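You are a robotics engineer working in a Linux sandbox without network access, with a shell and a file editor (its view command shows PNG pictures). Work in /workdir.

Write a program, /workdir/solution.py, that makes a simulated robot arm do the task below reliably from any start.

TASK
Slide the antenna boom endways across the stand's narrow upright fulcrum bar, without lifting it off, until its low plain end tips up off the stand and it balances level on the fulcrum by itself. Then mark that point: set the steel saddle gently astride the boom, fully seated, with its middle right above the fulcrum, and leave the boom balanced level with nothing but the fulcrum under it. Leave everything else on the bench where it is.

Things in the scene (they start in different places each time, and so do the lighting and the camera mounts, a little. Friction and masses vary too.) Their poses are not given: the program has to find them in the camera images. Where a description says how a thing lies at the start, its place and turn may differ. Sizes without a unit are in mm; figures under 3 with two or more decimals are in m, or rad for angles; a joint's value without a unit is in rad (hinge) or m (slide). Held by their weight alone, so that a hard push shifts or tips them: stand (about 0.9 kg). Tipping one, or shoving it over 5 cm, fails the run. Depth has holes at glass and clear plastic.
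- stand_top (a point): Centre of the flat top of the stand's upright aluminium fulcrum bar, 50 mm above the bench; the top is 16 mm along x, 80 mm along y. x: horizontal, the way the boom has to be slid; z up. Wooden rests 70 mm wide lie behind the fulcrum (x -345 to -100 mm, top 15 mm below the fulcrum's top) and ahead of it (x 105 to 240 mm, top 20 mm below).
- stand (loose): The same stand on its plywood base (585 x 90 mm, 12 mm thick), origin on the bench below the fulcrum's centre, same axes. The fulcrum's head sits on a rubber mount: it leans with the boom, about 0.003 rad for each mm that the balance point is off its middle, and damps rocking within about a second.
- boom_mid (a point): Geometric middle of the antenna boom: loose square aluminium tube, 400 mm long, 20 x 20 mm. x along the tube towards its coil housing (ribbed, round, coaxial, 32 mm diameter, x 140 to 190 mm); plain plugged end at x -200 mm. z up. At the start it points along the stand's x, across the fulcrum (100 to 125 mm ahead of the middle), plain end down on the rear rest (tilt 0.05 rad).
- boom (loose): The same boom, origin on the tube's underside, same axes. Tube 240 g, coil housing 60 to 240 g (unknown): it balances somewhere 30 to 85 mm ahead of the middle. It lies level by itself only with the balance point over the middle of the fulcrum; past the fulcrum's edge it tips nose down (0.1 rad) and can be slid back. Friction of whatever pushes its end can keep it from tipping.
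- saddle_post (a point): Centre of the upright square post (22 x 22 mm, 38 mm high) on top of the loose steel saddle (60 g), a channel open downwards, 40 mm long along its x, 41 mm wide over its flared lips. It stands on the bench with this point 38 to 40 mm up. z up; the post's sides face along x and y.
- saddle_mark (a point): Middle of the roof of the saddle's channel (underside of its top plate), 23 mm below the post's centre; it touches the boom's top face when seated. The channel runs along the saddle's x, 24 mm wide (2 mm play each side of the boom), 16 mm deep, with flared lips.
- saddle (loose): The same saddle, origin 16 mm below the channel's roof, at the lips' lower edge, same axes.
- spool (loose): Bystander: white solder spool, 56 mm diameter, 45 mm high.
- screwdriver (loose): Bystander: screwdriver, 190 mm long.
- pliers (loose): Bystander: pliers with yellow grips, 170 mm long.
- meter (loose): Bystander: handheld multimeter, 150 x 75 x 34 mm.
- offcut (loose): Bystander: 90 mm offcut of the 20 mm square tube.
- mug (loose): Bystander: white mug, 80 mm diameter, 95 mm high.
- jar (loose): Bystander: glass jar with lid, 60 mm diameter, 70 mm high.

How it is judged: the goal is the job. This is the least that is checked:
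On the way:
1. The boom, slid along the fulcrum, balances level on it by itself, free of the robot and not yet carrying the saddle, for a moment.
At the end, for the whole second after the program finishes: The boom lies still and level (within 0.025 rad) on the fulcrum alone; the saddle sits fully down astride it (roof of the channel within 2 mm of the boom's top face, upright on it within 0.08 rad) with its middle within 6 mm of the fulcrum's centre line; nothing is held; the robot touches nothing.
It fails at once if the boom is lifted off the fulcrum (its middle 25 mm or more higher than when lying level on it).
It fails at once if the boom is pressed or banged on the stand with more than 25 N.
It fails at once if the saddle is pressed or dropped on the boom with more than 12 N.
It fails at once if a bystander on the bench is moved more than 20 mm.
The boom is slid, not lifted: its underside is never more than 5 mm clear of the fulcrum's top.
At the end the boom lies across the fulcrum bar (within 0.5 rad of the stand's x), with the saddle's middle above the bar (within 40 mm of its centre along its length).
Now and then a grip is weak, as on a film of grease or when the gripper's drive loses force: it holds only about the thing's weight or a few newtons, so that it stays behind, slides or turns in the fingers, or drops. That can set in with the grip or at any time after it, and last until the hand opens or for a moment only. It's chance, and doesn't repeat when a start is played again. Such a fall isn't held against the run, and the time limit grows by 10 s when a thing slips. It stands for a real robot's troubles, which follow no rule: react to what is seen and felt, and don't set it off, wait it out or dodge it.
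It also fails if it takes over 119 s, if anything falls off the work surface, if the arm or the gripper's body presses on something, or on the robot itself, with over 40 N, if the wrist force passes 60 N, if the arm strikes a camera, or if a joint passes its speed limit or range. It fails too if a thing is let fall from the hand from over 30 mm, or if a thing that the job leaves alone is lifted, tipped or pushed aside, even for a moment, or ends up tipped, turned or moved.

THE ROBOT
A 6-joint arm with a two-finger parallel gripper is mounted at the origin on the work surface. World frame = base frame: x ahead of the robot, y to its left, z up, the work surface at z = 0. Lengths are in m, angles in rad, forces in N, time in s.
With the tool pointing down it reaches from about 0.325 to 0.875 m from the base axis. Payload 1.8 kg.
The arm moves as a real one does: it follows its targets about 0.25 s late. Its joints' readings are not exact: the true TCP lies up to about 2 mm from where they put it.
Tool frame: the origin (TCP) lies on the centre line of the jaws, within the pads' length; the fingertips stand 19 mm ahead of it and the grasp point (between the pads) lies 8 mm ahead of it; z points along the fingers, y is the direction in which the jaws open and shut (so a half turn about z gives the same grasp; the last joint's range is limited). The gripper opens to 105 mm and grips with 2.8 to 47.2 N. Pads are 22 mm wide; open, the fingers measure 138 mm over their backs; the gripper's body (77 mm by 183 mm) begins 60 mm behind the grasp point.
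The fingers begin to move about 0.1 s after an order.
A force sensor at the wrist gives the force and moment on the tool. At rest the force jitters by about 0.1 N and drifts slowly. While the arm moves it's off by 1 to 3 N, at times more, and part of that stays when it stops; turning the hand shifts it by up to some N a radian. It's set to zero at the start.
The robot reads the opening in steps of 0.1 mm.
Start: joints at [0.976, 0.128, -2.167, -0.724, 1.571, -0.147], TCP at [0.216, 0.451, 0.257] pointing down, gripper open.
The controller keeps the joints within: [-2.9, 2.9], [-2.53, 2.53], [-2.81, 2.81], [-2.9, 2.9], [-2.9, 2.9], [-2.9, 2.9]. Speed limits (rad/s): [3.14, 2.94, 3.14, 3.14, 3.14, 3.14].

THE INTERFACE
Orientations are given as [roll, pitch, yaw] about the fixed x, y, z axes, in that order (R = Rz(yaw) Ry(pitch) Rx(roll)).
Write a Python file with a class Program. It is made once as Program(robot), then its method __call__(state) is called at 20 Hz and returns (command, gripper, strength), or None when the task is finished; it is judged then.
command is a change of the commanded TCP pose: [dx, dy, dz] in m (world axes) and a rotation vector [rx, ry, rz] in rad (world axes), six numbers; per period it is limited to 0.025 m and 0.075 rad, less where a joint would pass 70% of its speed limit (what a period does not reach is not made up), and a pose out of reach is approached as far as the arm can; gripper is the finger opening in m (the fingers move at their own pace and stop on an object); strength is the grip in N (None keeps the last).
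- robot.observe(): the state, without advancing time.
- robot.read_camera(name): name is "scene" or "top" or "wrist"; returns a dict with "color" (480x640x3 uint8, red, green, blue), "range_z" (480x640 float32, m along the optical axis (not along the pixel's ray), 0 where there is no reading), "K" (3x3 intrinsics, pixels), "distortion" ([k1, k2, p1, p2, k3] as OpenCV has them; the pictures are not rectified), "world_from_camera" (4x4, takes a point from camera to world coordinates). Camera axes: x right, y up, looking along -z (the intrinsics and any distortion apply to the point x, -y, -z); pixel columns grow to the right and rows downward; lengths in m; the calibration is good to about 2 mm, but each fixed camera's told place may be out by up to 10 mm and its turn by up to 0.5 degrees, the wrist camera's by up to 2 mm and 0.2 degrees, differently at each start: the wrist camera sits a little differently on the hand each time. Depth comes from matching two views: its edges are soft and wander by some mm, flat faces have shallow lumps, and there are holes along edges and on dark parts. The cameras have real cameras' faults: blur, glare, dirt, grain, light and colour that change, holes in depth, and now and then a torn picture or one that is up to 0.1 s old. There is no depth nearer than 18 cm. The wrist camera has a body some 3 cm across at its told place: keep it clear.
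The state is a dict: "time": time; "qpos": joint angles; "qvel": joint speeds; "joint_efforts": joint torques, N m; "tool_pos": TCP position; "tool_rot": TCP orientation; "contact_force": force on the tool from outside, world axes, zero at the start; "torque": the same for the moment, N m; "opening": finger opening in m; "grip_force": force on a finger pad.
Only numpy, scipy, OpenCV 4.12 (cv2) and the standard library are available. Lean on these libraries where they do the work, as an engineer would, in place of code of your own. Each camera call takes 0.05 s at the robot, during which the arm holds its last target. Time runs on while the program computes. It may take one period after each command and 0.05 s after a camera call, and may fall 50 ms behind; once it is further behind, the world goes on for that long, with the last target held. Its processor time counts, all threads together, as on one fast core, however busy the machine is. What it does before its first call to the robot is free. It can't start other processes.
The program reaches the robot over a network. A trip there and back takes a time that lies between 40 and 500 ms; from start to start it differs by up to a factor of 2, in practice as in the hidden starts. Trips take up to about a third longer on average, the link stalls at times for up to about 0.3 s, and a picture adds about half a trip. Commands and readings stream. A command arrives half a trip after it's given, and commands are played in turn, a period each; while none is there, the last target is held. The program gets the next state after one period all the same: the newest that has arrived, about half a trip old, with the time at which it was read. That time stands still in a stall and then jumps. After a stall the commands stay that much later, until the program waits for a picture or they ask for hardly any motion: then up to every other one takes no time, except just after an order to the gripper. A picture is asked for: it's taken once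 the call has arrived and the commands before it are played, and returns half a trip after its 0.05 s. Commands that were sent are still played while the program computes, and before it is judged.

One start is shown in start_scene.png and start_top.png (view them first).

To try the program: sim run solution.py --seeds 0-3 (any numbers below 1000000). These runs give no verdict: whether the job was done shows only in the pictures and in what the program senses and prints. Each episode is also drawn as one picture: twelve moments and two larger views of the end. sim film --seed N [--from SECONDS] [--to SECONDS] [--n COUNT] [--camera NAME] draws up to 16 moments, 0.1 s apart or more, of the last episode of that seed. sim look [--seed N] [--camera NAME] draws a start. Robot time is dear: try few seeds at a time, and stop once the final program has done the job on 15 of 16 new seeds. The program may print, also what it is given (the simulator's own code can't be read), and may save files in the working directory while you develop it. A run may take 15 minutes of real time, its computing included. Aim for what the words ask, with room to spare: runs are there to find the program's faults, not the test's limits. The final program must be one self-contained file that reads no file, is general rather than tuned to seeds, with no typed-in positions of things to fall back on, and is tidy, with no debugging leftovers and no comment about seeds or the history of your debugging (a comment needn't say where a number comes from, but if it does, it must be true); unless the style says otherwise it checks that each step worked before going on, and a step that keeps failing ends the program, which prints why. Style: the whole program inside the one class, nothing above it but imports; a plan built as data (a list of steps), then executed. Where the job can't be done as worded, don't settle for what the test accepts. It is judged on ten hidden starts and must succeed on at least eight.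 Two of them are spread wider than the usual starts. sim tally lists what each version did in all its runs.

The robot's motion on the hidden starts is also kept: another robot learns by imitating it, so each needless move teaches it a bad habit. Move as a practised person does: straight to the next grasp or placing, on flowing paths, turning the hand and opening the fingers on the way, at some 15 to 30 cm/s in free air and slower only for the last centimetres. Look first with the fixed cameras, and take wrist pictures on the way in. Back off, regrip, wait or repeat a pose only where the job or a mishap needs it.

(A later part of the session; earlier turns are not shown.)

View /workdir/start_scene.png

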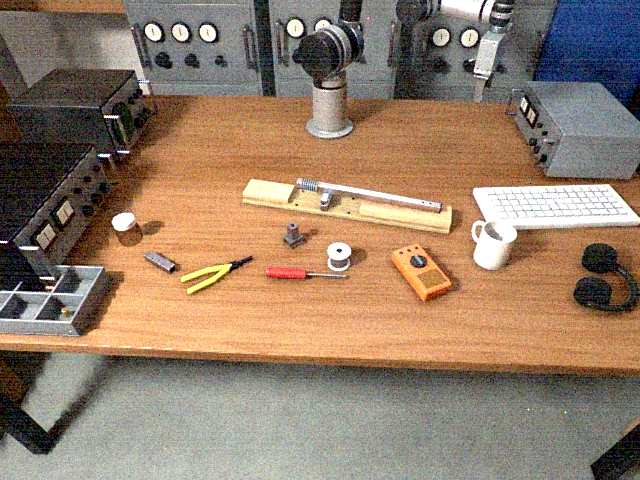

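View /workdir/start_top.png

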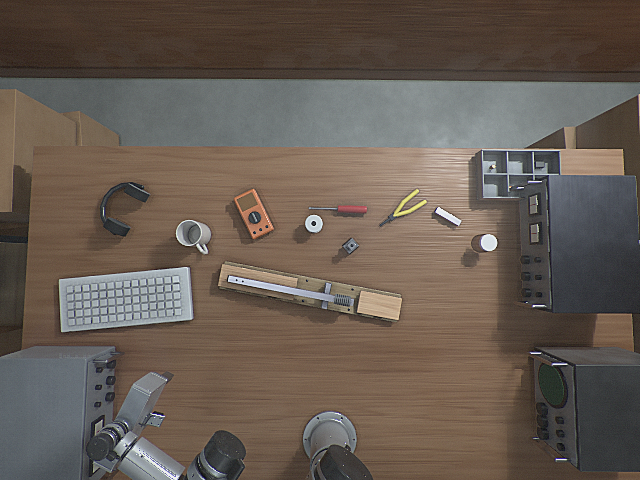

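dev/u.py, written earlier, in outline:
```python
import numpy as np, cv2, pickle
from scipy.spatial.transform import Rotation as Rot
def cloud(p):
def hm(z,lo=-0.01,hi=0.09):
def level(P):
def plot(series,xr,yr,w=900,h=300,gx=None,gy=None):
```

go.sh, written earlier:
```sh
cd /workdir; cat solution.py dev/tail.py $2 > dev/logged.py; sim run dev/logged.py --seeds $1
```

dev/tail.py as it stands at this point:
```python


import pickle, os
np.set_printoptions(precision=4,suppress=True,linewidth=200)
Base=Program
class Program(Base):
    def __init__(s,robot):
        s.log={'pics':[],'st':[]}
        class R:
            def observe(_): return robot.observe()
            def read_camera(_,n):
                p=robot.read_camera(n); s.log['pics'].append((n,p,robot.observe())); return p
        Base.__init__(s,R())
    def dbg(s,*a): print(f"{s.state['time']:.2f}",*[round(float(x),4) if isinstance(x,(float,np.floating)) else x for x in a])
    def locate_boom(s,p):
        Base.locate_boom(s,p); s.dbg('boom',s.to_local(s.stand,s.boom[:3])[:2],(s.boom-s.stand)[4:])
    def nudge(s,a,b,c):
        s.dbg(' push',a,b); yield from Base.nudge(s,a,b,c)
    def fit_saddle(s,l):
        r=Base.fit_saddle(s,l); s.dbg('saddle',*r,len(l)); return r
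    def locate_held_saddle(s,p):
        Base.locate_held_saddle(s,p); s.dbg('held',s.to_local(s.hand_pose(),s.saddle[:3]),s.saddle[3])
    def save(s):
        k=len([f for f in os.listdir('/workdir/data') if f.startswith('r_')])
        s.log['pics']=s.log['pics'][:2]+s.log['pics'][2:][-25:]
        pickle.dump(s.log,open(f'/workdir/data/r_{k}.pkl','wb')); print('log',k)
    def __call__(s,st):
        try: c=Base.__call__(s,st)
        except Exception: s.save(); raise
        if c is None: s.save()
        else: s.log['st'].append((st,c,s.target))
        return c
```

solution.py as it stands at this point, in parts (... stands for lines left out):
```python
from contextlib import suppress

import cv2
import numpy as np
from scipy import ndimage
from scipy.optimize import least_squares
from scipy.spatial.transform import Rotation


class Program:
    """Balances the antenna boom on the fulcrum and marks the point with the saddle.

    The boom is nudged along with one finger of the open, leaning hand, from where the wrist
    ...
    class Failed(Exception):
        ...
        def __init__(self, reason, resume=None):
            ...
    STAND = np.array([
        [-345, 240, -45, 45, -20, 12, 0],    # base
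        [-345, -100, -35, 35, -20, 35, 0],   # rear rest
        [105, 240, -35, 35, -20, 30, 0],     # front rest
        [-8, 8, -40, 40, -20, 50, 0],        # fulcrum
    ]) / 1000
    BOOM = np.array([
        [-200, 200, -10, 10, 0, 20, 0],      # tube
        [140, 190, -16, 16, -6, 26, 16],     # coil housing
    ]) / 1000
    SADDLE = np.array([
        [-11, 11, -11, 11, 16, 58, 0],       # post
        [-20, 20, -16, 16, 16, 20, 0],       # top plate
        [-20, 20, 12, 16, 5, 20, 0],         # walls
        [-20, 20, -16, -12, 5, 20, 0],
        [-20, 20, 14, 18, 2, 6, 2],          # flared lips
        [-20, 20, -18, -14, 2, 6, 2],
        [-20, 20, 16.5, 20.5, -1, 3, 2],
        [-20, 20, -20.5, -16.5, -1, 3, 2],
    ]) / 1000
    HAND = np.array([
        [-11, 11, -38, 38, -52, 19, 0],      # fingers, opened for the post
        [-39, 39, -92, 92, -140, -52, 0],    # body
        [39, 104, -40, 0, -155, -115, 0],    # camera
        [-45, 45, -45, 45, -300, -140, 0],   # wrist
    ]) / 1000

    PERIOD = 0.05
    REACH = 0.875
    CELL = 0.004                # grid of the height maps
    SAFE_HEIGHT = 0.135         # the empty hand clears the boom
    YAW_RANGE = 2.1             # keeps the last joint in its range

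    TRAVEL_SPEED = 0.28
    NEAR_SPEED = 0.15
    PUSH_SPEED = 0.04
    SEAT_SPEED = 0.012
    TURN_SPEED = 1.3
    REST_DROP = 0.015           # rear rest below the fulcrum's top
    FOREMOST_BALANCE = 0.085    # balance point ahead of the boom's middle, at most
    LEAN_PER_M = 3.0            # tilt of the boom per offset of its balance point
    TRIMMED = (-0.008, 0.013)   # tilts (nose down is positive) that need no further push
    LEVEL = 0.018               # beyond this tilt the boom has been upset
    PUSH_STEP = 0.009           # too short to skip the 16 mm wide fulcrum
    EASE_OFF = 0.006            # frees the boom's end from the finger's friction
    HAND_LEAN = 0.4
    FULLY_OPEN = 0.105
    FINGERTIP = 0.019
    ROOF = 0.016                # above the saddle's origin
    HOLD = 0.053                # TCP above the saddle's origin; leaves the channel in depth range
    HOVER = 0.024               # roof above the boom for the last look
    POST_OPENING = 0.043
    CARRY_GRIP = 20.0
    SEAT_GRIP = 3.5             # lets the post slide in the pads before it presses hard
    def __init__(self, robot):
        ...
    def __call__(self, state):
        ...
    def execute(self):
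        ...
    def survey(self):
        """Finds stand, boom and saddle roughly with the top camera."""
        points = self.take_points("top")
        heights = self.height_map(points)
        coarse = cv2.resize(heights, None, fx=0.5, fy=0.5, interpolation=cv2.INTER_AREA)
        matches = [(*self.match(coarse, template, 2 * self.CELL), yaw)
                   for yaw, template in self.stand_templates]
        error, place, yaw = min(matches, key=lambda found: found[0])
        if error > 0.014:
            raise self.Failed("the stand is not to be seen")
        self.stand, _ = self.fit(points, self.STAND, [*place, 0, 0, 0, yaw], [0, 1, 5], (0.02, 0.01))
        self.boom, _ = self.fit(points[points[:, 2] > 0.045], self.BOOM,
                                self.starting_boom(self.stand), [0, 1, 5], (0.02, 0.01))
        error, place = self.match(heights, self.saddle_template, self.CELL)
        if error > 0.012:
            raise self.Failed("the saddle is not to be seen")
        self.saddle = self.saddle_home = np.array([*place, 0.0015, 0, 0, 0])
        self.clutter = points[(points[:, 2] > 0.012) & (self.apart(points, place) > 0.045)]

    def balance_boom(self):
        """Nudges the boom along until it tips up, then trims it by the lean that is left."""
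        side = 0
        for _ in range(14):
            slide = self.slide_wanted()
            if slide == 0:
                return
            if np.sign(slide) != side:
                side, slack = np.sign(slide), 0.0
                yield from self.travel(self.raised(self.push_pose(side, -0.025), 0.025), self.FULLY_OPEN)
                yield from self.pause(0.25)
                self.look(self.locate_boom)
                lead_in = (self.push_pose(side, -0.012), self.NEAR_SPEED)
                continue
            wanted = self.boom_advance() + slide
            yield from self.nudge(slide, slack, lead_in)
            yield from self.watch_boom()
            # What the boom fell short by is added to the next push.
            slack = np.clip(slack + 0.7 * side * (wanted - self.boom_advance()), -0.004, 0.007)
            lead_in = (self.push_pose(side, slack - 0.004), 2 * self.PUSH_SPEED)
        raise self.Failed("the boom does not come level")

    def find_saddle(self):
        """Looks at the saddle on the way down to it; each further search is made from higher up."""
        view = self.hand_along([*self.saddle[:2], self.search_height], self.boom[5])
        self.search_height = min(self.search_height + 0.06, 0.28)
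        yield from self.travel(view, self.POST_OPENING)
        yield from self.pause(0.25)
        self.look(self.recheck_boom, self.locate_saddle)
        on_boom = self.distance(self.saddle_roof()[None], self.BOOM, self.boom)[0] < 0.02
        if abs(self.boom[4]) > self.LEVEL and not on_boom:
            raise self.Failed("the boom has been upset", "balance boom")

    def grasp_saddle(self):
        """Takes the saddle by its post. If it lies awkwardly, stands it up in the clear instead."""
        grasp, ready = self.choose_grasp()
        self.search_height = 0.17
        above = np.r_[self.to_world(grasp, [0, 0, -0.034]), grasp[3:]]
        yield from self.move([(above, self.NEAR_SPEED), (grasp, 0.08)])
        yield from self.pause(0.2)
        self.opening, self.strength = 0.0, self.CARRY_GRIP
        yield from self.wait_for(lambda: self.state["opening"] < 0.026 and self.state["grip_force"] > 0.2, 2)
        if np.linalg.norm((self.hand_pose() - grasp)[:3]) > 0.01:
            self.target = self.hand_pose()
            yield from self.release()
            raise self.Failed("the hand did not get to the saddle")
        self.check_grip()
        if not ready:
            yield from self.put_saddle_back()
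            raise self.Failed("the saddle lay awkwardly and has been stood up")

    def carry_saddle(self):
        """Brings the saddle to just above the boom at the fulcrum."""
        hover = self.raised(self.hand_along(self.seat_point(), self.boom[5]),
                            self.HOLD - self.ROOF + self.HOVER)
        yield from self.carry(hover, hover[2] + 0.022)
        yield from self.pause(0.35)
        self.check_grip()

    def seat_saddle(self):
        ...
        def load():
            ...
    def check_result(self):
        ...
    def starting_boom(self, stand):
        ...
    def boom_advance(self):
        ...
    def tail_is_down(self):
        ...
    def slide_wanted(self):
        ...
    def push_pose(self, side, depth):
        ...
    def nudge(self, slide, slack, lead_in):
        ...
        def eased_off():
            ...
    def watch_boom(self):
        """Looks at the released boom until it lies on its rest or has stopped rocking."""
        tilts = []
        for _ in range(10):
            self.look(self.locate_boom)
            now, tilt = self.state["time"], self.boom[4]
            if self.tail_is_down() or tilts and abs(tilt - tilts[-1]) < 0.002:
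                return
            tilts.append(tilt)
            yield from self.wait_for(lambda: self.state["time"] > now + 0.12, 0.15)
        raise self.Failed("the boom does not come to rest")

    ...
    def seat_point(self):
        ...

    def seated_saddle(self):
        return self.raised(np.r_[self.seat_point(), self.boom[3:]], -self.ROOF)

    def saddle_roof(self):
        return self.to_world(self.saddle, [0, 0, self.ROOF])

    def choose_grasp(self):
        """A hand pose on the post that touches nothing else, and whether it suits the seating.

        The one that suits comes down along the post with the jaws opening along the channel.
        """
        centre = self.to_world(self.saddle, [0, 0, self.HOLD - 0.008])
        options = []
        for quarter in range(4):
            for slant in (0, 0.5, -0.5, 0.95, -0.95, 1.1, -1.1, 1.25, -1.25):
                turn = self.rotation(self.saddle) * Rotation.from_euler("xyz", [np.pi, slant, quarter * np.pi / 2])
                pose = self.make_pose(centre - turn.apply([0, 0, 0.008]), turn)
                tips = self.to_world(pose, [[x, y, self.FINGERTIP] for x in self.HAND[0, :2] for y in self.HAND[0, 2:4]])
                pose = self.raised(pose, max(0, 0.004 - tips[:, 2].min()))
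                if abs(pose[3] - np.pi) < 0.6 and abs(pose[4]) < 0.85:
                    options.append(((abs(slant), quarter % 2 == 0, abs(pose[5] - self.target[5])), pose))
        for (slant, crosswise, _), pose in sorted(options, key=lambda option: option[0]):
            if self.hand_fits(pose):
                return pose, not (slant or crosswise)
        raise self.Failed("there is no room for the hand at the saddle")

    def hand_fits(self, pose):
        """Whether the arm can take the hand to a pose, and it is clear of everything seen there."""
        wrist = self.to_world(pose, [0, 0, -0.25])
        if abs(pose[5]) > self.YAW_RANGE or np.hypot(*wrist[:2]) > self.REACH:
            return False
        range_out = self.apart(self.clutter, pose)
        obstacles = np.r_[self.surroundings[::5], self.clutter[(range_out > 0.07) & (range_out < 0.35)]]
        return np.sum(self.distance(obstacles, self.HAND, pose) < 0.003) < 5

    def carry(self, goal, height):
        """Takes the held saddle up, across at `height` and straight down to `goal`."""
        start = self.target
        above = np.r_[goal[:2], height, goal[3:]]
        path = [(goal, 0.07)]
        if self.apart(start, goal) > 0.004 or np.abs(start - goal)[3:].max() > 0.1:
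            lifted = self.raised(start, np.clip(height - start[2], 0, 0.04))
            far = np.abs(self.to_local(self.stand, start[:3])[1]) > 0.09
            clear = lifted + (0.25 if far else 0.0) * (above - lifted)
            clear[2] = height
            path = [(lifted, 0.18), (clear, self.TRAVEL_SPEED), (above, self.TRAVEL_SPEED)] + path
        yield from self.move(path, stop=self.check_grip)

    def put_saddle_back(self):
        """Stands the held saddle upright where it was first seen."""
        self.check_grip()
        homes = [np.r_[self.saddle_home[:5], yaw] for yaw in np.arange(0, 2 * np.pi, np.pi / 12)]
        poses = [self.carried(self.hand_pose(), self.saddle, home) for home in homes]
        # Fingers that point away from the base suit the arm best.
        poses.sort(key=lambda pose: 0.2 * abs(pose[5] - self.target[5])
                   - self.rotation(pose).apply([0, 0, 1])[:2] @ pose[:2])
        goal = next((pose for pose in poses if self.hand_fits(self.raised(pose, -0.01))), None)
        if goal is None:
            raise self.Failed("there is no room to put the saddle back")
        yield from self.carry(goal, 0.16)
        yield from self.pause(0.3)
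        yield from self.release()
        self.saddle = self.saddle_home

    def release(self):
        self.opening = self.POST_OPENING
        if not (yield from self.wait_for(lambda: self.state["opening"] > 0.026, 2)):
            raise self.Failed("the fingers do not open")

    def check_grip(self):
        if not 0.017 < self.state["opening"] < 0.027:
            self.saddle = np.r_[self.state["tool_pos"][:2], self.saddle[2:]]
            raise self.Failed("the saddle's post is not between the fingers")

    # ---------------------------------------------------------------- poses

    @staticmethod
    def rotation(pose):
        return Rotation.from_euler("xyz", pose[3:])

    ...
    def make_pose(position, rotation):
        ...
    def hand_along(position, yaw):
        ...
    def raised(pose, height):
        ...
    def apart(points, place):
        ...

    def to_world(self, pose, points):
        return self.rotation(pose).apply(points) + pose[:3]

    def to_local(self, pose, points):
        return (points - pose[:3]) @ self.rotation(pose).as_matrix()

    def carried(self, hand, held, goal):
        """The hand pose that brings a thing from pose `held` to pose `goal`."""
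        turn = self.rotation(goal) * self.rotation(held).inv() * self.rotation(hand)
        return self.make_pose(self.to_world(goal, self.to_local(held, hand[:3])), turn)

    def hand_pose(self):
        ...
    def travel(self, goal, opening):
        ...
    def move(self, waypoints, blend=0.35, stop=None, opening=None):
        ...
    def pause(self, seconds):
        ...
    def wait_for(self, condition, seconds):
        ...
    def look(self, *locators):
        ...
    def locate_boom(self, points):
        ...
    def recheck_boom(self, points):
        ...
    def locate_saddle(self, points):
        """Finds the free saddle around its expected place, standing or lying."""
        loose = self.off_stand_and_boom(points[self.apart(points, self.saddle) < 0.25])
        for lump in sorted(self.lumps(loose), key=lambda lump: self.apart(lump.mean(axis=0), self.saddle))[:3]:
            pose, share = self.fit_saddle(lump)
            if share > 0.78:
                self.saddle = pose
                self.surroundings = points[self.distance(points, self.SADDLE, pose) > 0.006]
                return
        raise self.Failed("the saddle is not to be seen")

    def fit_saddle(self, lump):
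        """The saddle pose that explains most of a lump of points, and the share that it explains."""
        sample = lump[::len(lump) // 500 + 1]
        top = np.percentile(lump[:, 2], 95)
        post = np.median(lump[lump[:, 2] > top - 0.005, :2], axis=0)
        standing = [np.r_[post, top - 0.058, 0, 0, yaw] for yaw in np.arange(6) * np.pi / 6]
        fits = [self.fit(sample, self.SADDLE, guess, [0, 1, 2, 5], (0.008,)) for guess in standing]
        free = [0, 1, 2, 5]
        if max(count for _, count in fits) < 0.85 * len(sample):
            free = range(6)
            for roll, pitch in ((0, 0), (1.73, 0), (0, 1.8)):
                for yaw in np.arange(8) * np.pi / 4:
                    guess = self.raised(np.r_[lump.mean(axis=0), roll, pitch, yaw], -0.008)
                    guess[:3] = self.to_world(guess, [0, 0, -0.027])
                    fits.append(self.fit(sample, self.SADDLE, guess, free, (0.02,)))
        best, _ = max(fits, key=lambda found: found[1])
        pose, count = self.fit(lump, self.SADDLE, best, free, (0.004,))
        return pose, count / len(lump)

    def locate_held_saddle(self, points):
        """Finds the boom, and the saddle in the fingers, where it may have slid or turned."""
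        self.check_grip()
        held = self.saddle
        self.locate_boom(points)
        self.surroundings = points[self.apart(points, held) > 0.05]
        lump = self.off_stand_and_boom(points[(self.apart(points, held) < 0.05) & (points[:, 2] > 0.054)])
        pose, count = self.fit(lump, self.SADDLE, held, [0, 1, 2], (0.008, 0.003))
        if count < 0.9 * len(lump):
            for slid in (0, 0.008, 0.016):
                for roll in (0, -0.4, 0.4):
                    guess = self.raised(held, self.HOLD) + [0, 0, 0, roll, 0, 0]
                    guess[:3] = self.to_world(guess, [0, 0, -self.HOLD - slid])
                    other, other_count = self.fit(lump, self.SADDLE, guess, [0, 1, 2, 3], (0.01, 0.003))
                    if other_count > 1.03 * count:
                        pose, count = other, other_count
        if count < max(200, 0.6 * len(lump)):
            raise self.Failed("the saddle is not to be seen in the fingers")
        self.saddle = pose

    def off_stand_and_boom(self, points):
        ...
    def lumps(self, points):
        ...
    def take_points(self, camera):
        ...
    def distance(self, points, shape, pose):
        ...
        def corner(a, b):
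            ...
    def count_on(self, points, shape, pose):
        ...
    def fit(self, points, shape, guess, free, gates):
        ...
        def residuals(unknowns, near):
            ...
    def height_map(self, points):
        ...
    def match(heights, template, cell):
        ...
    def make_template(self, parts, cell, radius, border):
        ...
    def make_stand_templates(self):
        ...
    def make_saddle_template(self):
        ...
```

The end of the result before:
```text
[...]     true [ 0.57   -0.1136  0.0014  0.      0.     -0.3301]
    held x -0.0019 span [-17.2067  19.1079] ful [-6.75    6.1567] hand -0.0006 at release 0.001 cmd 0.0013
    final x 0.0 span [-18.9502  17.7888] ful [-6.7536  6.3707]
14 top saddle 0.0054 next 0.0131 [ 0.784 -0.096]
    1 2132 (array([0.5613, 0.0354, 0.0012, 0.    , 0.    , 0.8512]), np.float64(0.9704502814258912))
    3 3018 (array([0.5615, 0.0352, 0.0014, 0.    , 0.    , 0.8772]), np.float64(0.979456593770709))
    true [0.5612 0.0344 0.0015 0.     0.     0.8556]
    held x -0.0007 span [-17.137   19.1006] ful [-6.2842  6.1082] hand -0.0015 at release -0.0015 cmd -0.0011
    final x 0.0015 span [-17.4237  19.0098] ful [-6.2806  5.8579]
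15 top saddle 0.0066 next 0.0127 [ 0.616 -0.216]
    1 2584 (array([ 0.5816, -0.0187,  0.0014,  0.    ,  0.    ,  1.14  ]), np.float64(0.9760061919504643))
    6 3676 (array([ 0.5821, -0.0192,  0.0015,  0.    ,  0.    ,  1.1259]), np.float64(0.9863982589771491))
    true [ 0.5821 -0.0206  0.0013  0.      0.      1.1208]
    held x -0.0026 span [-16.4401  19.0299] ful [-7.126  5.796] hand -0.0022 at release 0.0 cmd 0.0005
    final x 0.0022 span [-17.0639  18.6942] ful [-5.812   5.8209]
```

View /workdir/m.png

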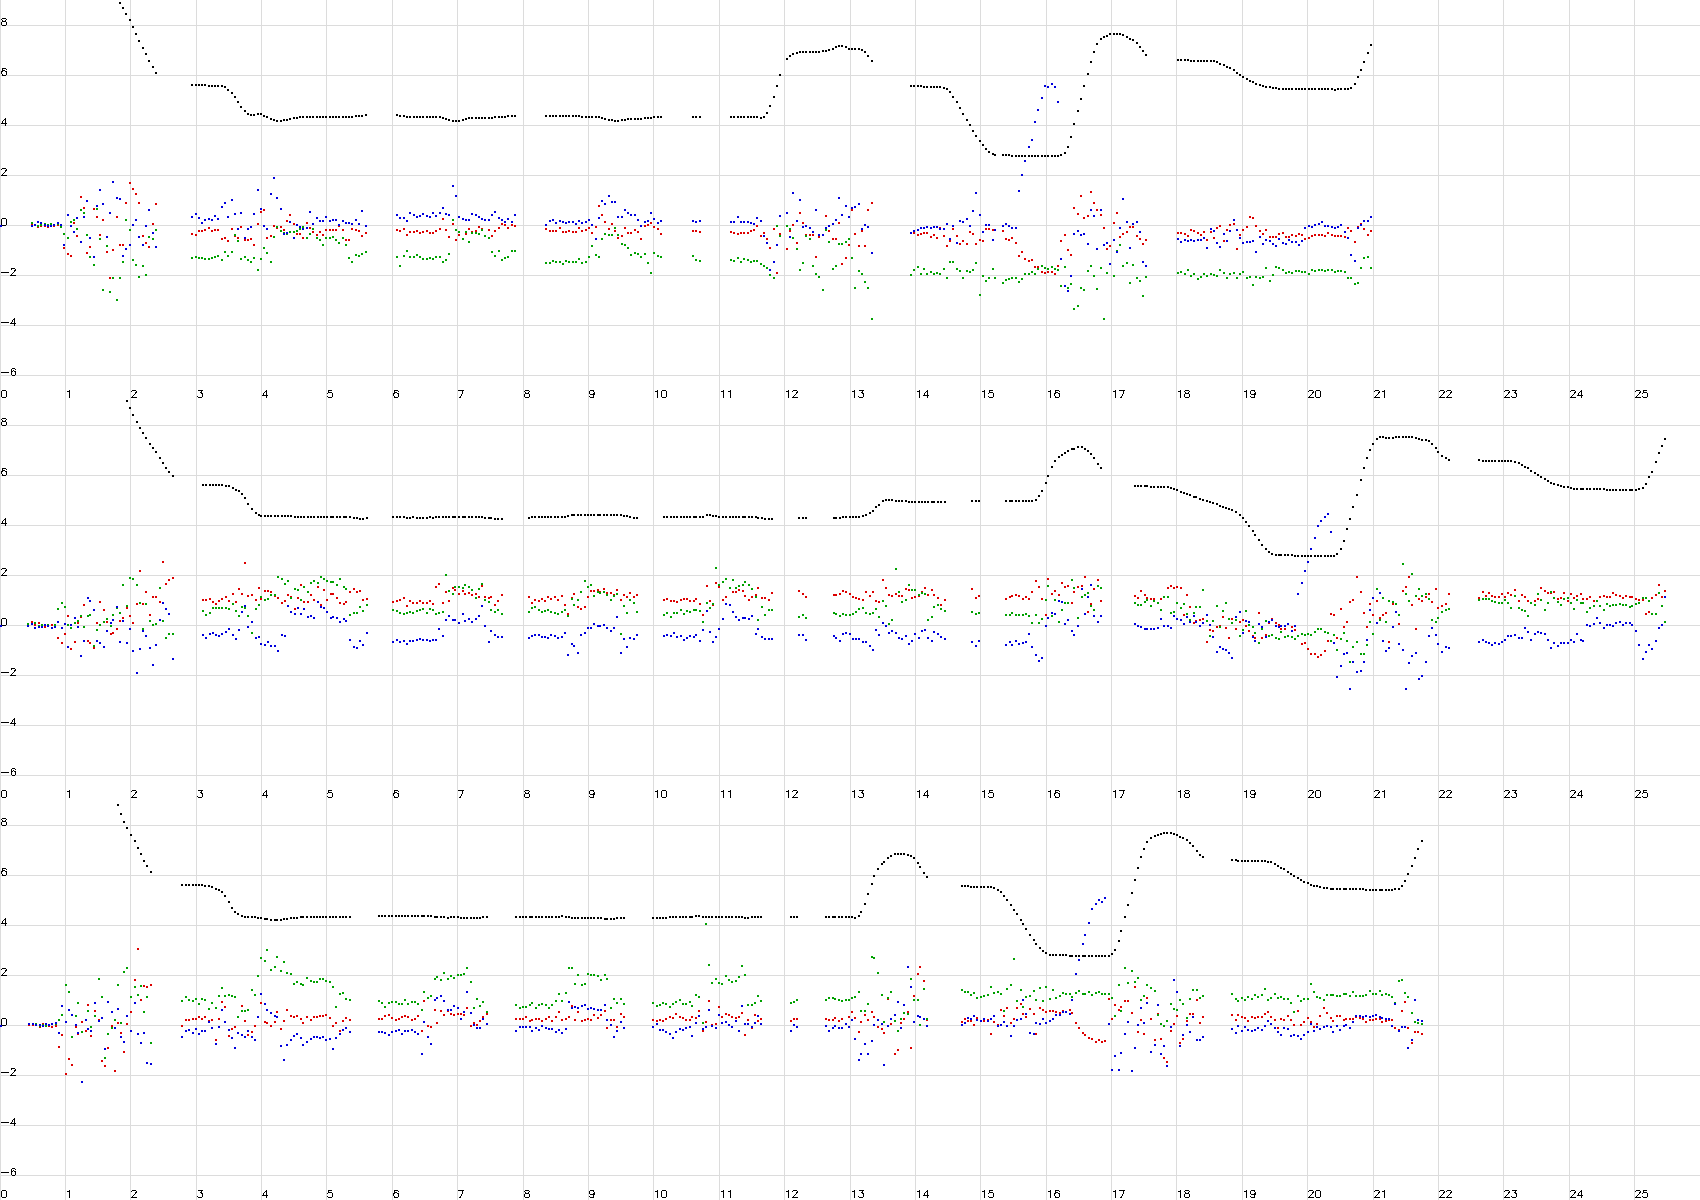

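```bash
cd /workdir; python3 - <<'E'
s=open('solution.py').read()
def rep(a,b):
    global s
    assert s.count(a)==1,(s.count(a),a)
    s=s.replace(a,b)
rep('''        if error > 0.012:
            raise self.Failed("the saddle is not to be seen")
        self.saddle = self.saddle_home = np.array([*place, 0.0015, 0, 0, 0])
''','''        if error > 0.011:
            # Not recognised from here: the wrist camera will search from high above the stand.
            place, self.search_height = self.stand[:2], self.HIGHEST_SEARCH
        self.saddle = np.array([*place, 0, 0, 0, self.boom[5]])
''')
rep("    YAW_RANGE =","    HIGHEST_SEARCH = 0.28\n    YAW_RANGE =")
rep("self.search_height + 0.06, 0.28)","self.search_height + 0.06, self.HIGHEST_SEARCH)")
rep("self.search_height], self.boom[5])","self.search_height], self.saddle[5])")
rep('''                self.look(self.locate_boom)
                lead_in''','''                self.look(self.locate_boom, self.glimpse_saddle)
                lead_in''')
rep('''        self.look(self.recheck_boom, self.locate_saddle)
''','''        self.look(self.recheck_boom, self.locate_saddle)
        if self.saddle_home is None:
            self.saddle_home = self.saddle
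''')
rep("self.apart(points, self.saddle) < 0.25])","self.apart(points, self.saddle) < 1.3 * self.target[2]])")
rep('''            pose, share = self.fit_saddle(lump)
            if share > 0.78:
                self.saddle = pose
''','''            pose, share = self.fit_standing_saddle(lump)
            if share < 0.85:
                pose, share = self.fit_fallen_saddle(lump, pose)
            if share > 0.78:
                self.saddle = self.centred(pose, lump)
''')
a=s.index("    def fit_saddle"); b=s.index("    def locate_held_saddle")
s=s[:a]+'''    def glimpse_saddle(self, points):
        """Notes the saddle's turn if it shows from afar, so that the hand can turn on the way to it."""
        lump = self.off_stand_and_boom(points[self.apart(points, self.saddle) < 0.04])
        if len(lump) > 250:
            pose, share = self.fit_standing_saddle(lump)
            if share > 0.7:
                self.saddle = pose

    def fit_standing_saddle(self, lump):
        top = np.percentile(lump[:, 2], 95)
        post = np.median(lump[lump[:, 2] > top - 0.005, :2], axis=0)
        guesses = [np.r_[post, top - 0.058, 0, 0, yaw] for yaw in np.arange(6) * np.pi / 6]
        return self.fit_saddle(lump, guesses, [0, 1, 2, 5], 0.008)

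    def fit_fallen_saddle(self, lump, standing):
        """Tries the saddle tilted, lying on a lip and lying on an end."""
        guesses = [standing]
        for roll, pitch in ((0, 0), (1.73, 0), (0, 1.8)):
            for yaw in np.arange(8) * np.pi / 4:
                middle = self.raised(np.r_[lump.mean(axis=0), roll, pitch, yaw], -0.008)
                guesses.append(np.r_[self.to_world(middle, [0, 0, -0.027]), middle[3:]])
        return self.fit_saddle(lump, guesses, range(6), 0.02)

    def fit_saddle(self, lump, guesses, free, gate):
        """The saddle pose that explains most of a lump of points, and the share that it explains."""
        sample = lump[::len(lump) // 500 + 1]
        fits = [self.fit(sample, self.SADDLE, guess, free, (gate,)) for guess in guesses]
        best, _ = max(fits, key=lambda found: found[1])
        pose, count = self.fit(lump, self.SADDLE, best, free, (0.004,))
        return pose, count / len(lump)

    def centred(self, saddle, lump):
        """Centres a fitted saddle along its channel, whose ends show too little for the fit."""
        on_saddle = np.abs(self.distance(lump, self.SADDLE, saddle)) < 0.003
        low, high = np.percentile(self.to_local(saddle, lump[on_saddle])[:, 0], [1, 99])
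        shift = (low + high) / 2 if high - low > 0.034 else 0.0
        return np.r_[self.to_world(saddle, [shift, 0, 0]), saddle[3:]]

'''+s[b:]
rep('''in the fingers")
        self.saddle = pose
''','''in the fingers")
        self.saddle = self.centred(pose, lump)
''')
open('solution.py','w').write(s)
t=open('dev/tail.py').read()
t=t.replace("fit_saddle(s,l)","fit_saddle(s,l,*a)")
open('dev/tail.py','w').write(t)
for name,cond in dict(A="s.phase=='carry'",B="s.phase=='carry' and s.target[2]>0.13",C="s.phase=='carry' and s.apart(s.target,s.stand)<0.03",D="s.phase=='seat' and s.target[2]<0.127").items():
    open(f'dev/drop{name}.py','w').write(f'''
Logged=Program
class Program(Logged):
    phase=None; left=None
    def carry_saddle(s):
        s.phase='carry'; yield from Logged.carry_saddle(s); s.phase='seat'
    def __call__(s,st):
        c=Logged.__call__(s,st)
        if s.left is None and {cond}: s.left={12 if name=='A' else 5}; s.dbg('INJECT')
        if c and s.left: s.left-=1; return c[0],0.0245,c[2]
        return c
''')
E
bash dev/go.sh 13 dev/dropA.py; bash dev/go.sh 9 dev/dropB.py;  bash dev/go.sh 11 dev/dropC.py; bash dev/go.sh 5 dev/dropD.py
```

```text
seed 13: ran (21.18 s, 0.62 s of it while the program computed)
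  peaks (forces smoothed over 0.04 s; joint_speed as a share of its limit): {'wrist_N': 4.64, 'joint_speed': 0.43}
  printed:
    2.52 boom [-0.1192  0.0039] [-0.047  -0.0101]
    2.52 saddle [0.5611 0.0352 0.0012 0.     0.     0.8599] 0.9507 2130
    2.52  push 0.0372 0.0
    5.66 boom [-0.0825  0.0033] [-0.0063 -0.0056]
    6.12 boom [-0.0832  0.0032] [-0.0057 -0.0053]
    8.10 saddle [0.5612 0.0341 0.0014 0.     0.     0.844 ] 0.954 1739
    9.79 INJECT
    carry saddle: the saddle's post is not between the fingers
    12.11 boom [-0.0827  0.0033] [-0.0057 -0.0086]
    12.11 saddle [0.5609 0.0344 0.0014 0.     0.     0.835 ] 0.95 940
    16.40 boom [-0.0824  0.003 ] [-0.0058 -0.0074]
    16.40 held [-0.0008  0.0015  0.055 ] 0.0
    19.67 boom [-0.0822  0.0032] [-0.0068 -0.0071]
    19.67 saddle [ 0.4493 -0.0112  0.054   0.      0.      1.4851] 0.9671 1825
    Done: boom tilt -0.007 rad, saddle -0.0 mm from the fulcrum's middle, its roof 0.1 mm above the boom.
    log 16
seed 13 drawn, picture: /workdir/pics/film_22_13.png
1 run
seed 9: ran (22.43 s, 0.62 s of it while the program computed)
  peaks (forces smoothed over 0.04 s; joint_speed as a share of its limit): {'wrist_N': 3.26, 'joint_speed': 0.53}
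  printed:
    2.42 boom [-0.1097  0.0035] [-0.0488  0.0089]
    2.42 saddle [ 0.6328 -0.04    0.0016  0.      0.     -0.2183] 0.9234 2337
    2.42  push 0.0277 0.0
    5.39 boom [-0.0798  0.0036] [-0.0017  0.013 ]
    5.88 boom [-0.0798  0.0036] [-0.0017  0.0133]
    8.28 saddle [ 0.6335 -0.0385  0.0016  0.      0.      2.9293] 0.9655 1741
    10.52 INJECT
    carry saddle: the saddle's post is not between the fingers
    12.90 boom [-0.079   0.0035] [-0.0014  0.0114]
    12.90 saddle [ 0.6217 -0.0375  0.0017  0.      0.      2.7459] 0.9607 1069
    17.61 boom [-0.0807  0.0035] [-0.0013  0.0117]
    17.61 held [-0.0017  0.0016  0.0545] 0.0
    20.91 boom [-0.0802  0.0036] [-0.0014  0.0124]
    20.91 saddle [ 0.4506 -0.0211  0.0546  0.      0.      1.6884] 0.9699 1858
    Done: boom tilt -0.001 rad, saddle 0.2 mm from the fulcrum's middle, its roof 0.3 mm above the boom.
    log 17
seed 9 drawn, picture: /workdir/pics/film_23_9.png
1 run
seed 11: stopped at 23.62 s: the arm or the gripper's body pressed on something with over 40 N (arm forearm on boom_trap_c0) (23.62 s, 0.74 s of it while the program computed)
  peaks (forces smoothed over 0.04 s; joint_speed as a share of its limit): {'wrist_N': 5.95, 'joint_speed': 0.56}
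  printed:
    2.52 boom [-0.1184  0.0035] [-0.0471 -0.0083]
    2.52 saddle [ 0.6491 -0.1605 -0.0388  0.      0.      0.9904] 0.4055 545
    2.52  push 0.0364 0.0
    5.56 boom [-0.0826  0.0031] [-0.0189 -0.0061]
    6.04 boom [-0.0826  0.0033] [-0.0191 -0.0057]
    6.04  push 0.0064 0.0004
    7.97 boom [-0.0765  0.0034] [ 0.0081 -0.0095]
    8.45 boom [-0.0767  0.0034] [ 0.0075 -0.0101]
    11.28 saddle [ 0.6517 -0.1694  0.0015  0.      0.      2.5377] 0.9616 1405
    15.11 INJECT
    carry saddle: the saddle's post is not between the fingers
    17.95 boom [-0.0755  0.0024] [ 0.0075 -0.0133]
    17.95 saddle [ 0.5255 -0.051  -0.0076  0.      0.      1.2133] 0.448 980
    17.95 saddle [ 0.5253 -0.0432  0.024   0.0461  1.8167  4.5428] 0.9663 980
seed 11 drawn, picture: /workdir/pics/film_24_11.png
1 run
seed 5: ran (18.54 s, 0.45 s of it while the program computed)
  peaks (forces smoothed over 0.04 s; joint_speed as a share of its limit): {'wrist_N': 6.19, 'joint_speed': 0.45}
  printed:
    2.38 boom [-0.1193 -0.0004] [-0.0475 -0.0076]
    2.38 saddle [0.6014 0.0533 0.0014 0.     0.     0.2888] 0.9291 2101
    2.38  push 0.0373 0.0
    5.44 boom [-0.0833 -0.0011] [-0.0228 -0.008 ]
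    5.89 boom [-0.0827 -0.0012] [-0.0227 -0.0072]
    5.89  push 0.007 0.0005
    7.84 boom [-0.0769 -0.0012] [ 0.0067 -0.0114]
    8.29 boom [-0.0764 -0.0011] [ 0.0057 -0.0106]
    10.34 saddle [0.5997 0.051  0.0014 0.     0.     0.2786] 0.9565 1610
    14.53 boom [-0.077  -0.0013] [ 0.0063 -0.0128]
    14.53 held [-0.0009  0.0017  0.0552] 0.0
    14.78 INJECT
    17.03 boom [-0.0767 -0.0013] [ 0.0062 -0.0109]
    17.03 saddle [0.4316 0.0097 0.0539 0.     0.     1.4622] 0.9624 1597
    Done: boom tilt 0.006 rad, saddle -0.3 mm from the fulcrum's middle, its roof 0.2 mm above the boom.
    log 18
seed 5 drawn, picture: /workdir/pics/film_25_5.png
1 run
```

```bash
cd /workdir; sim film --seed 11 --from 15 --to 23.6 --n 16
```

View /workdir/pics/film_24_11.png

```text
picture: /workdir/pics/part_0_11.png
```

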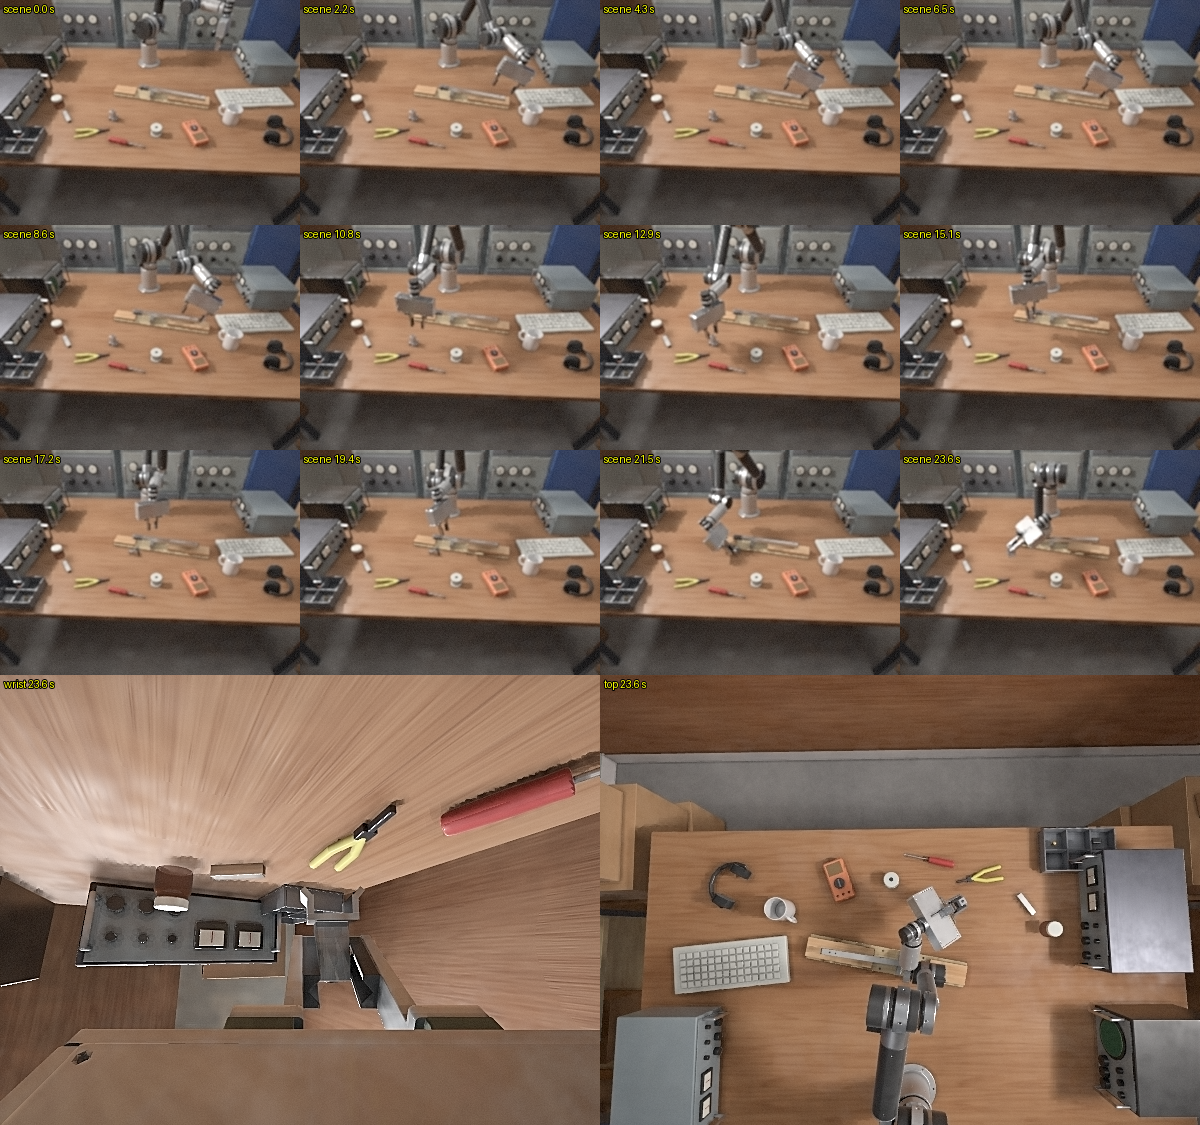

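```bash
cd /workdir; cat > dev/a10.py <<'E'
from u import *
S=[s[0] for k in (3,8,13,17) for s in pickle.load(open(f'data/r_{k}.pkl','rb'))['st']]
q=np.array([s['qpos'] for s in S]); p=np.array([s['tool_pos'] for s in S]); z=Rot.from_euler('xyz',[s['tool_rot'] for s in S]).apply([0,0,1])
e=np.c_[np.cos(q[:,0]),np.sin(q[:,0]),0*q[:,0]]; U=np.tile([0,0,1.],(len(q),1)); t=np.cross(U,e); n=np.cross(z,t); n/=np.linalg.norm(n,axis=1)[:,None]
a,b=q[:,1:2],q[:,1:2]-q[:,2:3]
A=np.stack([U,e*np.sin(a)+U*np.cos(a),e*np.sin(b)+U*np.cos(b),t,n,z],-1).reshape(-1,6)
c=np.linalg.lstsq(A,p.ravel(),rcond=None)[0]; print(c,(A@c-p.ravel()).std(),n[0])
E
python3 dev/a10.py
```

```text
[0.277  0.3937 0.3212 0.0731 0.2038 0.1972] 3.491959469473912e-16 [ 0.5601  0.8284 -0.0022]
```

```bash
cd /workdir; python3 - <<'E'
s=open('solution.py').read()
def rep(a,b):
    global s
    assert s.count(a)==1,(s.count(a),a)
    s=s.replace(a,b)
def between(a,b,new):
    global s
    i=s.index(a); j=s.index(b); s=s[:i]+new+s[j:]
rep("from contextlib import suppress\n","from contextlib import suppress\nfrom itertools import product\n")
rep("[-45, 45, -45, 45, -300, -140, 0],   # wrist\n    ]) / 1000\n","""[-45, 45, -45, 45, -245, -140, 0],   # wrist
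    ]) / 1000

    SHOULDER_HEIGHT = 0.277
    ARM_SPAN = 0.69             # shoulder to the forearm's end, elbow a little bent
    SIDE_OFFSET = 0.073         # of the wrist from the plane of the arm
    WRIST_LINK = 0.204          # forearm's end to the wrist
    HAND_LENGTH = 0.197         # wrist to the TCP
    LINK_ROOM = 0.065           # around the axis of a link
""")
rep("[np.r_[post, top - 0.058, 0, 0, yaw]","[np.r_[post, max(top - 0.058, 0), 0, 0, yaw]")
rep("points[(points[:, 2] > 0.012) & (self.apart(points, place) > 0.045)]","points[(points[:, 2] > 0.012) & (points[:, 2] < 0.22)\n                              & (self.apart(points, place) > 0.045)][::2]")
between("    def choose_grasp","    def carry(self",'''    def choose_grasp(self):
        """A hand pose on the post that touches nothing else, and whether it suits the seating.

        The one that suits comes down along the post with the jaws opening along the channel.
        """
        centre = self.to_world(self.saddle, [0, 0, self.HOLD - 0.008])
        options = []
        for quarter, slant, sign in product(range(4), (0, 0.5, 0.95, 1.1, 1.25, 1.5, 1.75), (1, -1)):
            on_post = Rotation.from_euler("xyz", [np.pi, sign * slant, quarter * np.pi / 2])
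            turn = self.rotation(self.saddle) * on_post
            if turn.apply([0, 0, 1])[2] > -0.64 or abs(turn.apply([0, 1, 0])[2]) > 0.55:
                continue
            pose = self.make_pose(centre - turn.apply([0, 0, 0.008]), turn)
            pose = self.raised(pose, max(0, 0.004 - self.lowest(self.HAND[:1], pose)))
            options.append(((slant, quarter % 2 == 0, abs(pose[5] - self.target[5])), pose))
        for (slant, crosswise, _), pose in sorted(options, key=lambda option: option[0]):
            if self.has_room(pose) and self.has_room((self.target + self.backed_off(pose)) / 2):
                return pose, not (slant or crosswise)
        raise self.Failed("there is no room for the hand at the saddle")

    def backed_off(self, grasp):
        return np.r_[self.to_world(grasp, [0, 0, -0.034]), grasp[3:]]

    def has_room(self, pose):
        """Whether the arm reaches a hand pose, with hand and wrist clear of everything seen."""
        wrist = self.to_world(pose, [0, 0, -self.HAND_LENGTH])
        bearing = np.arctan2(wrist[1], wrist[0]) - np.arcsin(self.SIDE_OFFSET / np.hypot(*wrist[:2]))
        sideways = np.array([-np.sin(bearing), np.cos(bearing), 0])
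        link = np.cross(pose[:3] - wrist, sideways)
        link *= self.WRIST_LINK / np.linalg.norm(link)
        forearm = wrist - link - self.SIDE_OFFSET * sideways
        if (abs(pose[5]) > self.YAW_RANGE
                or np.linalg.norm(forearm - [0, 0, self.SHOULDER_HEIGHT]) > self.ARM_SPAN
                or forearm[2] < 1.5 * self.LINK_ROOM or self.lowest(self.HAND, pose) < 0.003):
            return False
        obstacles = np.r_[self.surroundings[self.surroundings[:, 2] < 0.1][::5],
                          self.clutter[self.apart(self.clutter, pose) > 0.07]]
        obstacles = obstacles[self.apart(obstacles, pose) < 0.4]
        at_hand = self.distance(obstacles, self.HAND, pose) < 0.003 + 0.005 * abs(pose[4])
        at_link = cdist(obstacles, [*np.linspace(wrist, wrist - link, 4), forearm]).min(axis=1) < self.LINK_ROOM
        return np.sum(at_hand | at_link) < 5

''')
between("    def put_saddle_back","    def release",'''    def put_saddle_back(self):
        """Stands the held saddle where it was first seen.

        If the hand cannot lean that far, lays it there with the post easier to get at.
        """
        self.check_grip()
        place = self.saddle_home[:2]
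        yaws = np.arange(24) * np.pi / 12
        standing = [np.r_[place, 0, 0, 0, yaw] for yaw in yaws]
        lying = [np.r_[place, 0, self.saddle[3:5], yaw] for yaw in yaws]
        outwards = np.r_[place, 0] / np.linalg.norm(place)
        lying = [pose for pose in lying if 0.2 < self.rotation(pose).apply([0, 0, 1]) @ outwards < 0.8]
        for homes in (standing, lying):
            homes = [self.raised(home, -self.lowest(self.SADDLE, home)) for home in homes]
            goals = [self.carried(self.hand_pose(), self.saddle, home) for home in homes]
            for goal in sorted(goals, key=lambda pose: abs(pose[5] - self.target[5])):
                way = np.linspace(self.target, goal, 5)
                way[:, 2] = self.CARRY_HEIGHT
                if all(self.has_room(pose) for pose in (goal, *way[1:])):
                    yield from self.carry(goal)
                    yield from self.pause(0.3)
                    yield from self.release()
                    self.saddle = self.saddle_home
                    return
        raise self.Failed("there is no room to put the saddle back")

''')
rep('''    def carry(self, goal, height):
        """Takes the held saddle up, across at `height` and straight down to `goal`."""
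        start = self.target
''','''    def carry(self, goal):
        """Takes the held saddle up, across and straight down to `goal`."""
        start, height = self.target, self.CARRY_HEIGHT
''')
rep("self.carry(hover, hover[2] + 0.022)","self.carry(hover)")
rep("    HIGHEST_SEARCH = 0.28\n","    CARRY_HEIGHT = 0.153        # the saddle clears the boom, even if it slides in the fingers\n    HIGHEST_SEARCH = 0.28\n")
rep('''        above = np.r_[self.to_world(grasp, [0, 0, -0.034]), grasp[3:]]
        yield from self.move([(above, self.NEAR_SPEED), (grasp, 0.08)])''','''        yield from self.move([(self.backed_off(grasp), self.NEAR_SPEED), (grasp, 0.08)])''')
rep("If it lies awkwardly, stands it up in the clear instead.","If it lies awkwardly, puts it back in the clear instead.")
rep("has been stood up","has been put back")
rep('''    def carried(self''','''    def lowest(self, shape, pose):
        corners = [corner for box in shape for corner in product(box[0:2], box[2:4], box[4:6])]
        return self.to_world(pose, corners)[:, 2].min()

    def carried(self''')
rep("from scipy.spatial.transform","from scipy.spatial.distance import cdist\nfrom scipy.spatial.transform")
open('solution.py','w').write(s)
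E
bash dev/go.sh 11 dev/dropC.py | grep -v "push\|boom \["; bash dev/go.sh 8-9 dev/dropC.py | grep -v "push"
```

```text
seed 11: ran (38.52 s, 2.16 s of it while the program computed)
  peaks (forces smoothed over 0.04 s; joint_speed as a share of its limit): {'wrist_N': 5.97, 'joint_speed': 0.46}
  printed:
    2.52 saddle [ 0.6534 -0.1691  0.0008  0.      0.      2.5524] 0.8524 630
    11.33 saddle [ 0.6533 -0.17    0.0015  0.      0.      2.5473] 0.9782 1745
    14.43 INJECT
    carry saddle: the saddle's post is not between the fingers
    17.32 saddle [ 0.5281 -0.0481  0.0058  0.      0.      0.7394] 0.274 1584
    17.32 saddle [ 0.542  -0.0431  0.0206  1.7428 -0.0085  5.0726] 0.9754 1584
    grasp saddle: there is no room for the hand at the saddle
    19.18 saddle [ 0.525  -0.0524  0.0047  0.      0.      2.1276] 0.3669 834
    19.18 saddle [ 0.5411 -0.0418  0.0207  1.7366  0.0105  5.062 ] 0.952 834
    grasp saddle: there is no room for the hand at the saddle
    20.79 saddle [ 0.5256 -0.0504  0.0038  0.      0.      2.0166] 0.3519 682
    20.79 saddle [ 0.5426 -0.0453  0.0208  1.7414  0.0231  4.9869] 0.9384 682
    grasp saddle: the saddle lay awkwardly and has been put back
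    30.07 saddle [ 0.6515 -0.188   0.0022  0.      0.     -0.0033] 0.3639 1267
    30.07 saddle [ 0.6504 -0.1702  0.0206  1.7433 -0.006   0.0092] 0.9755 1267
    grasp saddle: the saddle lay awkwardly and has been put back
    Giving up: 'grasp saddle' failed 4 times.
    log 19
seed 11 drawn, picture: /workdir/pics/film_26_11.png
1 run
seed 8: ran (27.47 s, 0.57 s of it while the program computed)
  peaks (forces smoothed over 0.04 s; joint_speed as a share of its limit): {'wrist_N': 4.59, 'joint_speed': 0.4}
  printed:
    2.27 boom [-0.1054 -0.0003] [-0.049  -0.0013]
    2.27 saddle [ 0.6343 -0.053   0.0012  0.      0.      0.5583] 0.8277 1451
    5.03 boom [-0.0851 -0.    ] [-0.0527 -0.0038]
    7.03 boom [-0.0772 -0.0001] [-0.0539 -0.0063]
    9.04 boom [-0.0692 -0.0002] [-0.0008 -0.0074]
    9.50 boom [-0.0689 -0.0001] [-0.001  -0.0083]
    12.05 saddle [ 0.6348 -0.0565  0.0013  0.      0.      0.596 ] 0.9634 1750
    14.88 INJECT
    carry saddle: the saddle's post is not between the fingers
    17.23 boom [-0.0699  0.0004] [ 0.0002 -0.0119]
    17.23 saddle [ 0.5505  0.0165  0.0014  0.      0.     -0.2825] 0.949 882
    22.79 boom [-0.0688 -0.0003] [-0.0009 -0.0091]
    22.79 held [0.0013 0.0004 0.0552] 0.0
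    25.95 boom [-0.0688 -0.0003] [-0.001  -0.0095]
    25.95 saddle [0.4643 0.0586 0.0539 0.     0.     1.6808] 0.9713 1810
    Done: boom tilt -0.001 rad, saddle -0.3 mm from the fulcrum's middle, its roof 0.2 mm above the boom.
    log 20
seed 9: ran (37.23 s, 1.53 s of it while the program computed)
  peaks (forces smoothed over 0.04 s; joint_speed as a share of its limit): {'wrist_N': 3.75, 'joint_speed': 0.54}
  printed:
    2.47 boom [-0.1095  0.0035] [-0.0484  0.0091]
    2.47 saddle [ 0.6329 -0.0401  0.0016  0.      0.     -0.2244] 0.9241 2358
    5.42 boom [-0.0803  0.0038] [-0.0019  0.0142]
    5.91 boom [-0.0804  0.0037] [-0.0025  0.0136]
    8.29 saddle [ 0.6328 -0.0386  0.0016  0.      0.      2.9245] 0.9639 1744
    11.18 INJECT
    carry saddle: the saddle's post is not between the fingers
    13.72 boom [-0.0801  0.004 ] [-0.0015  0.0014]
    13.72 saddle [ 0.5627 -0.0349  0.003   0.      0.      1.815 ] 0.2856 1782
    13.72 saddle [ 0.5465 -0.0416  0.0206  1.7419  0.0014  1.9117] 0.9675 1782
    grasp saddle: the saddle's post is not between the fingers
    18.98 boom [-0.0805  0.003 ] [-0.0022  0.0134]
    18.98 saddle [ 0.5624 -0.0404  0.0183  0.      0.      2.6285] 0.4903 1232
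    18.98 saddle [ 0.5439 -0.0403  0.0205  1.7378  0.0152  1.8961] 0.974 1232
    grasp saddle: the saddle lay awkwardly and has been put back
    27.88 boom [-0.08   0.003] [-0.0019  0.0139]
    27.88 saddle [ 0.6345 -0.0367  0.0017  0.      0.      2.6607] 0.9322 929
    32.45 boom [-0.0804  0.0033] [-0.0022  0.0118]
    32.45 held [-0.0002  0.0011  0.0549] 0.0
    35.68 boom [-0.0802  0.0032] [-0.0017  0.0127]
    35.68 saddle [ 0.4505 -0.0218  0.0546  0.      0.      1.6961] 0.9691 1779
    Done: boom tilt -0.002 rad, saddle 1.3 mm from the fulcrum's middle, its roof 0.4 mm above the boom.
    log 21
seed 8 drawn, picture: /workdir/pics/film_28_8.png
seed 9 drawn, picture: /workdir/pics/film_28_9.png
2 run
```

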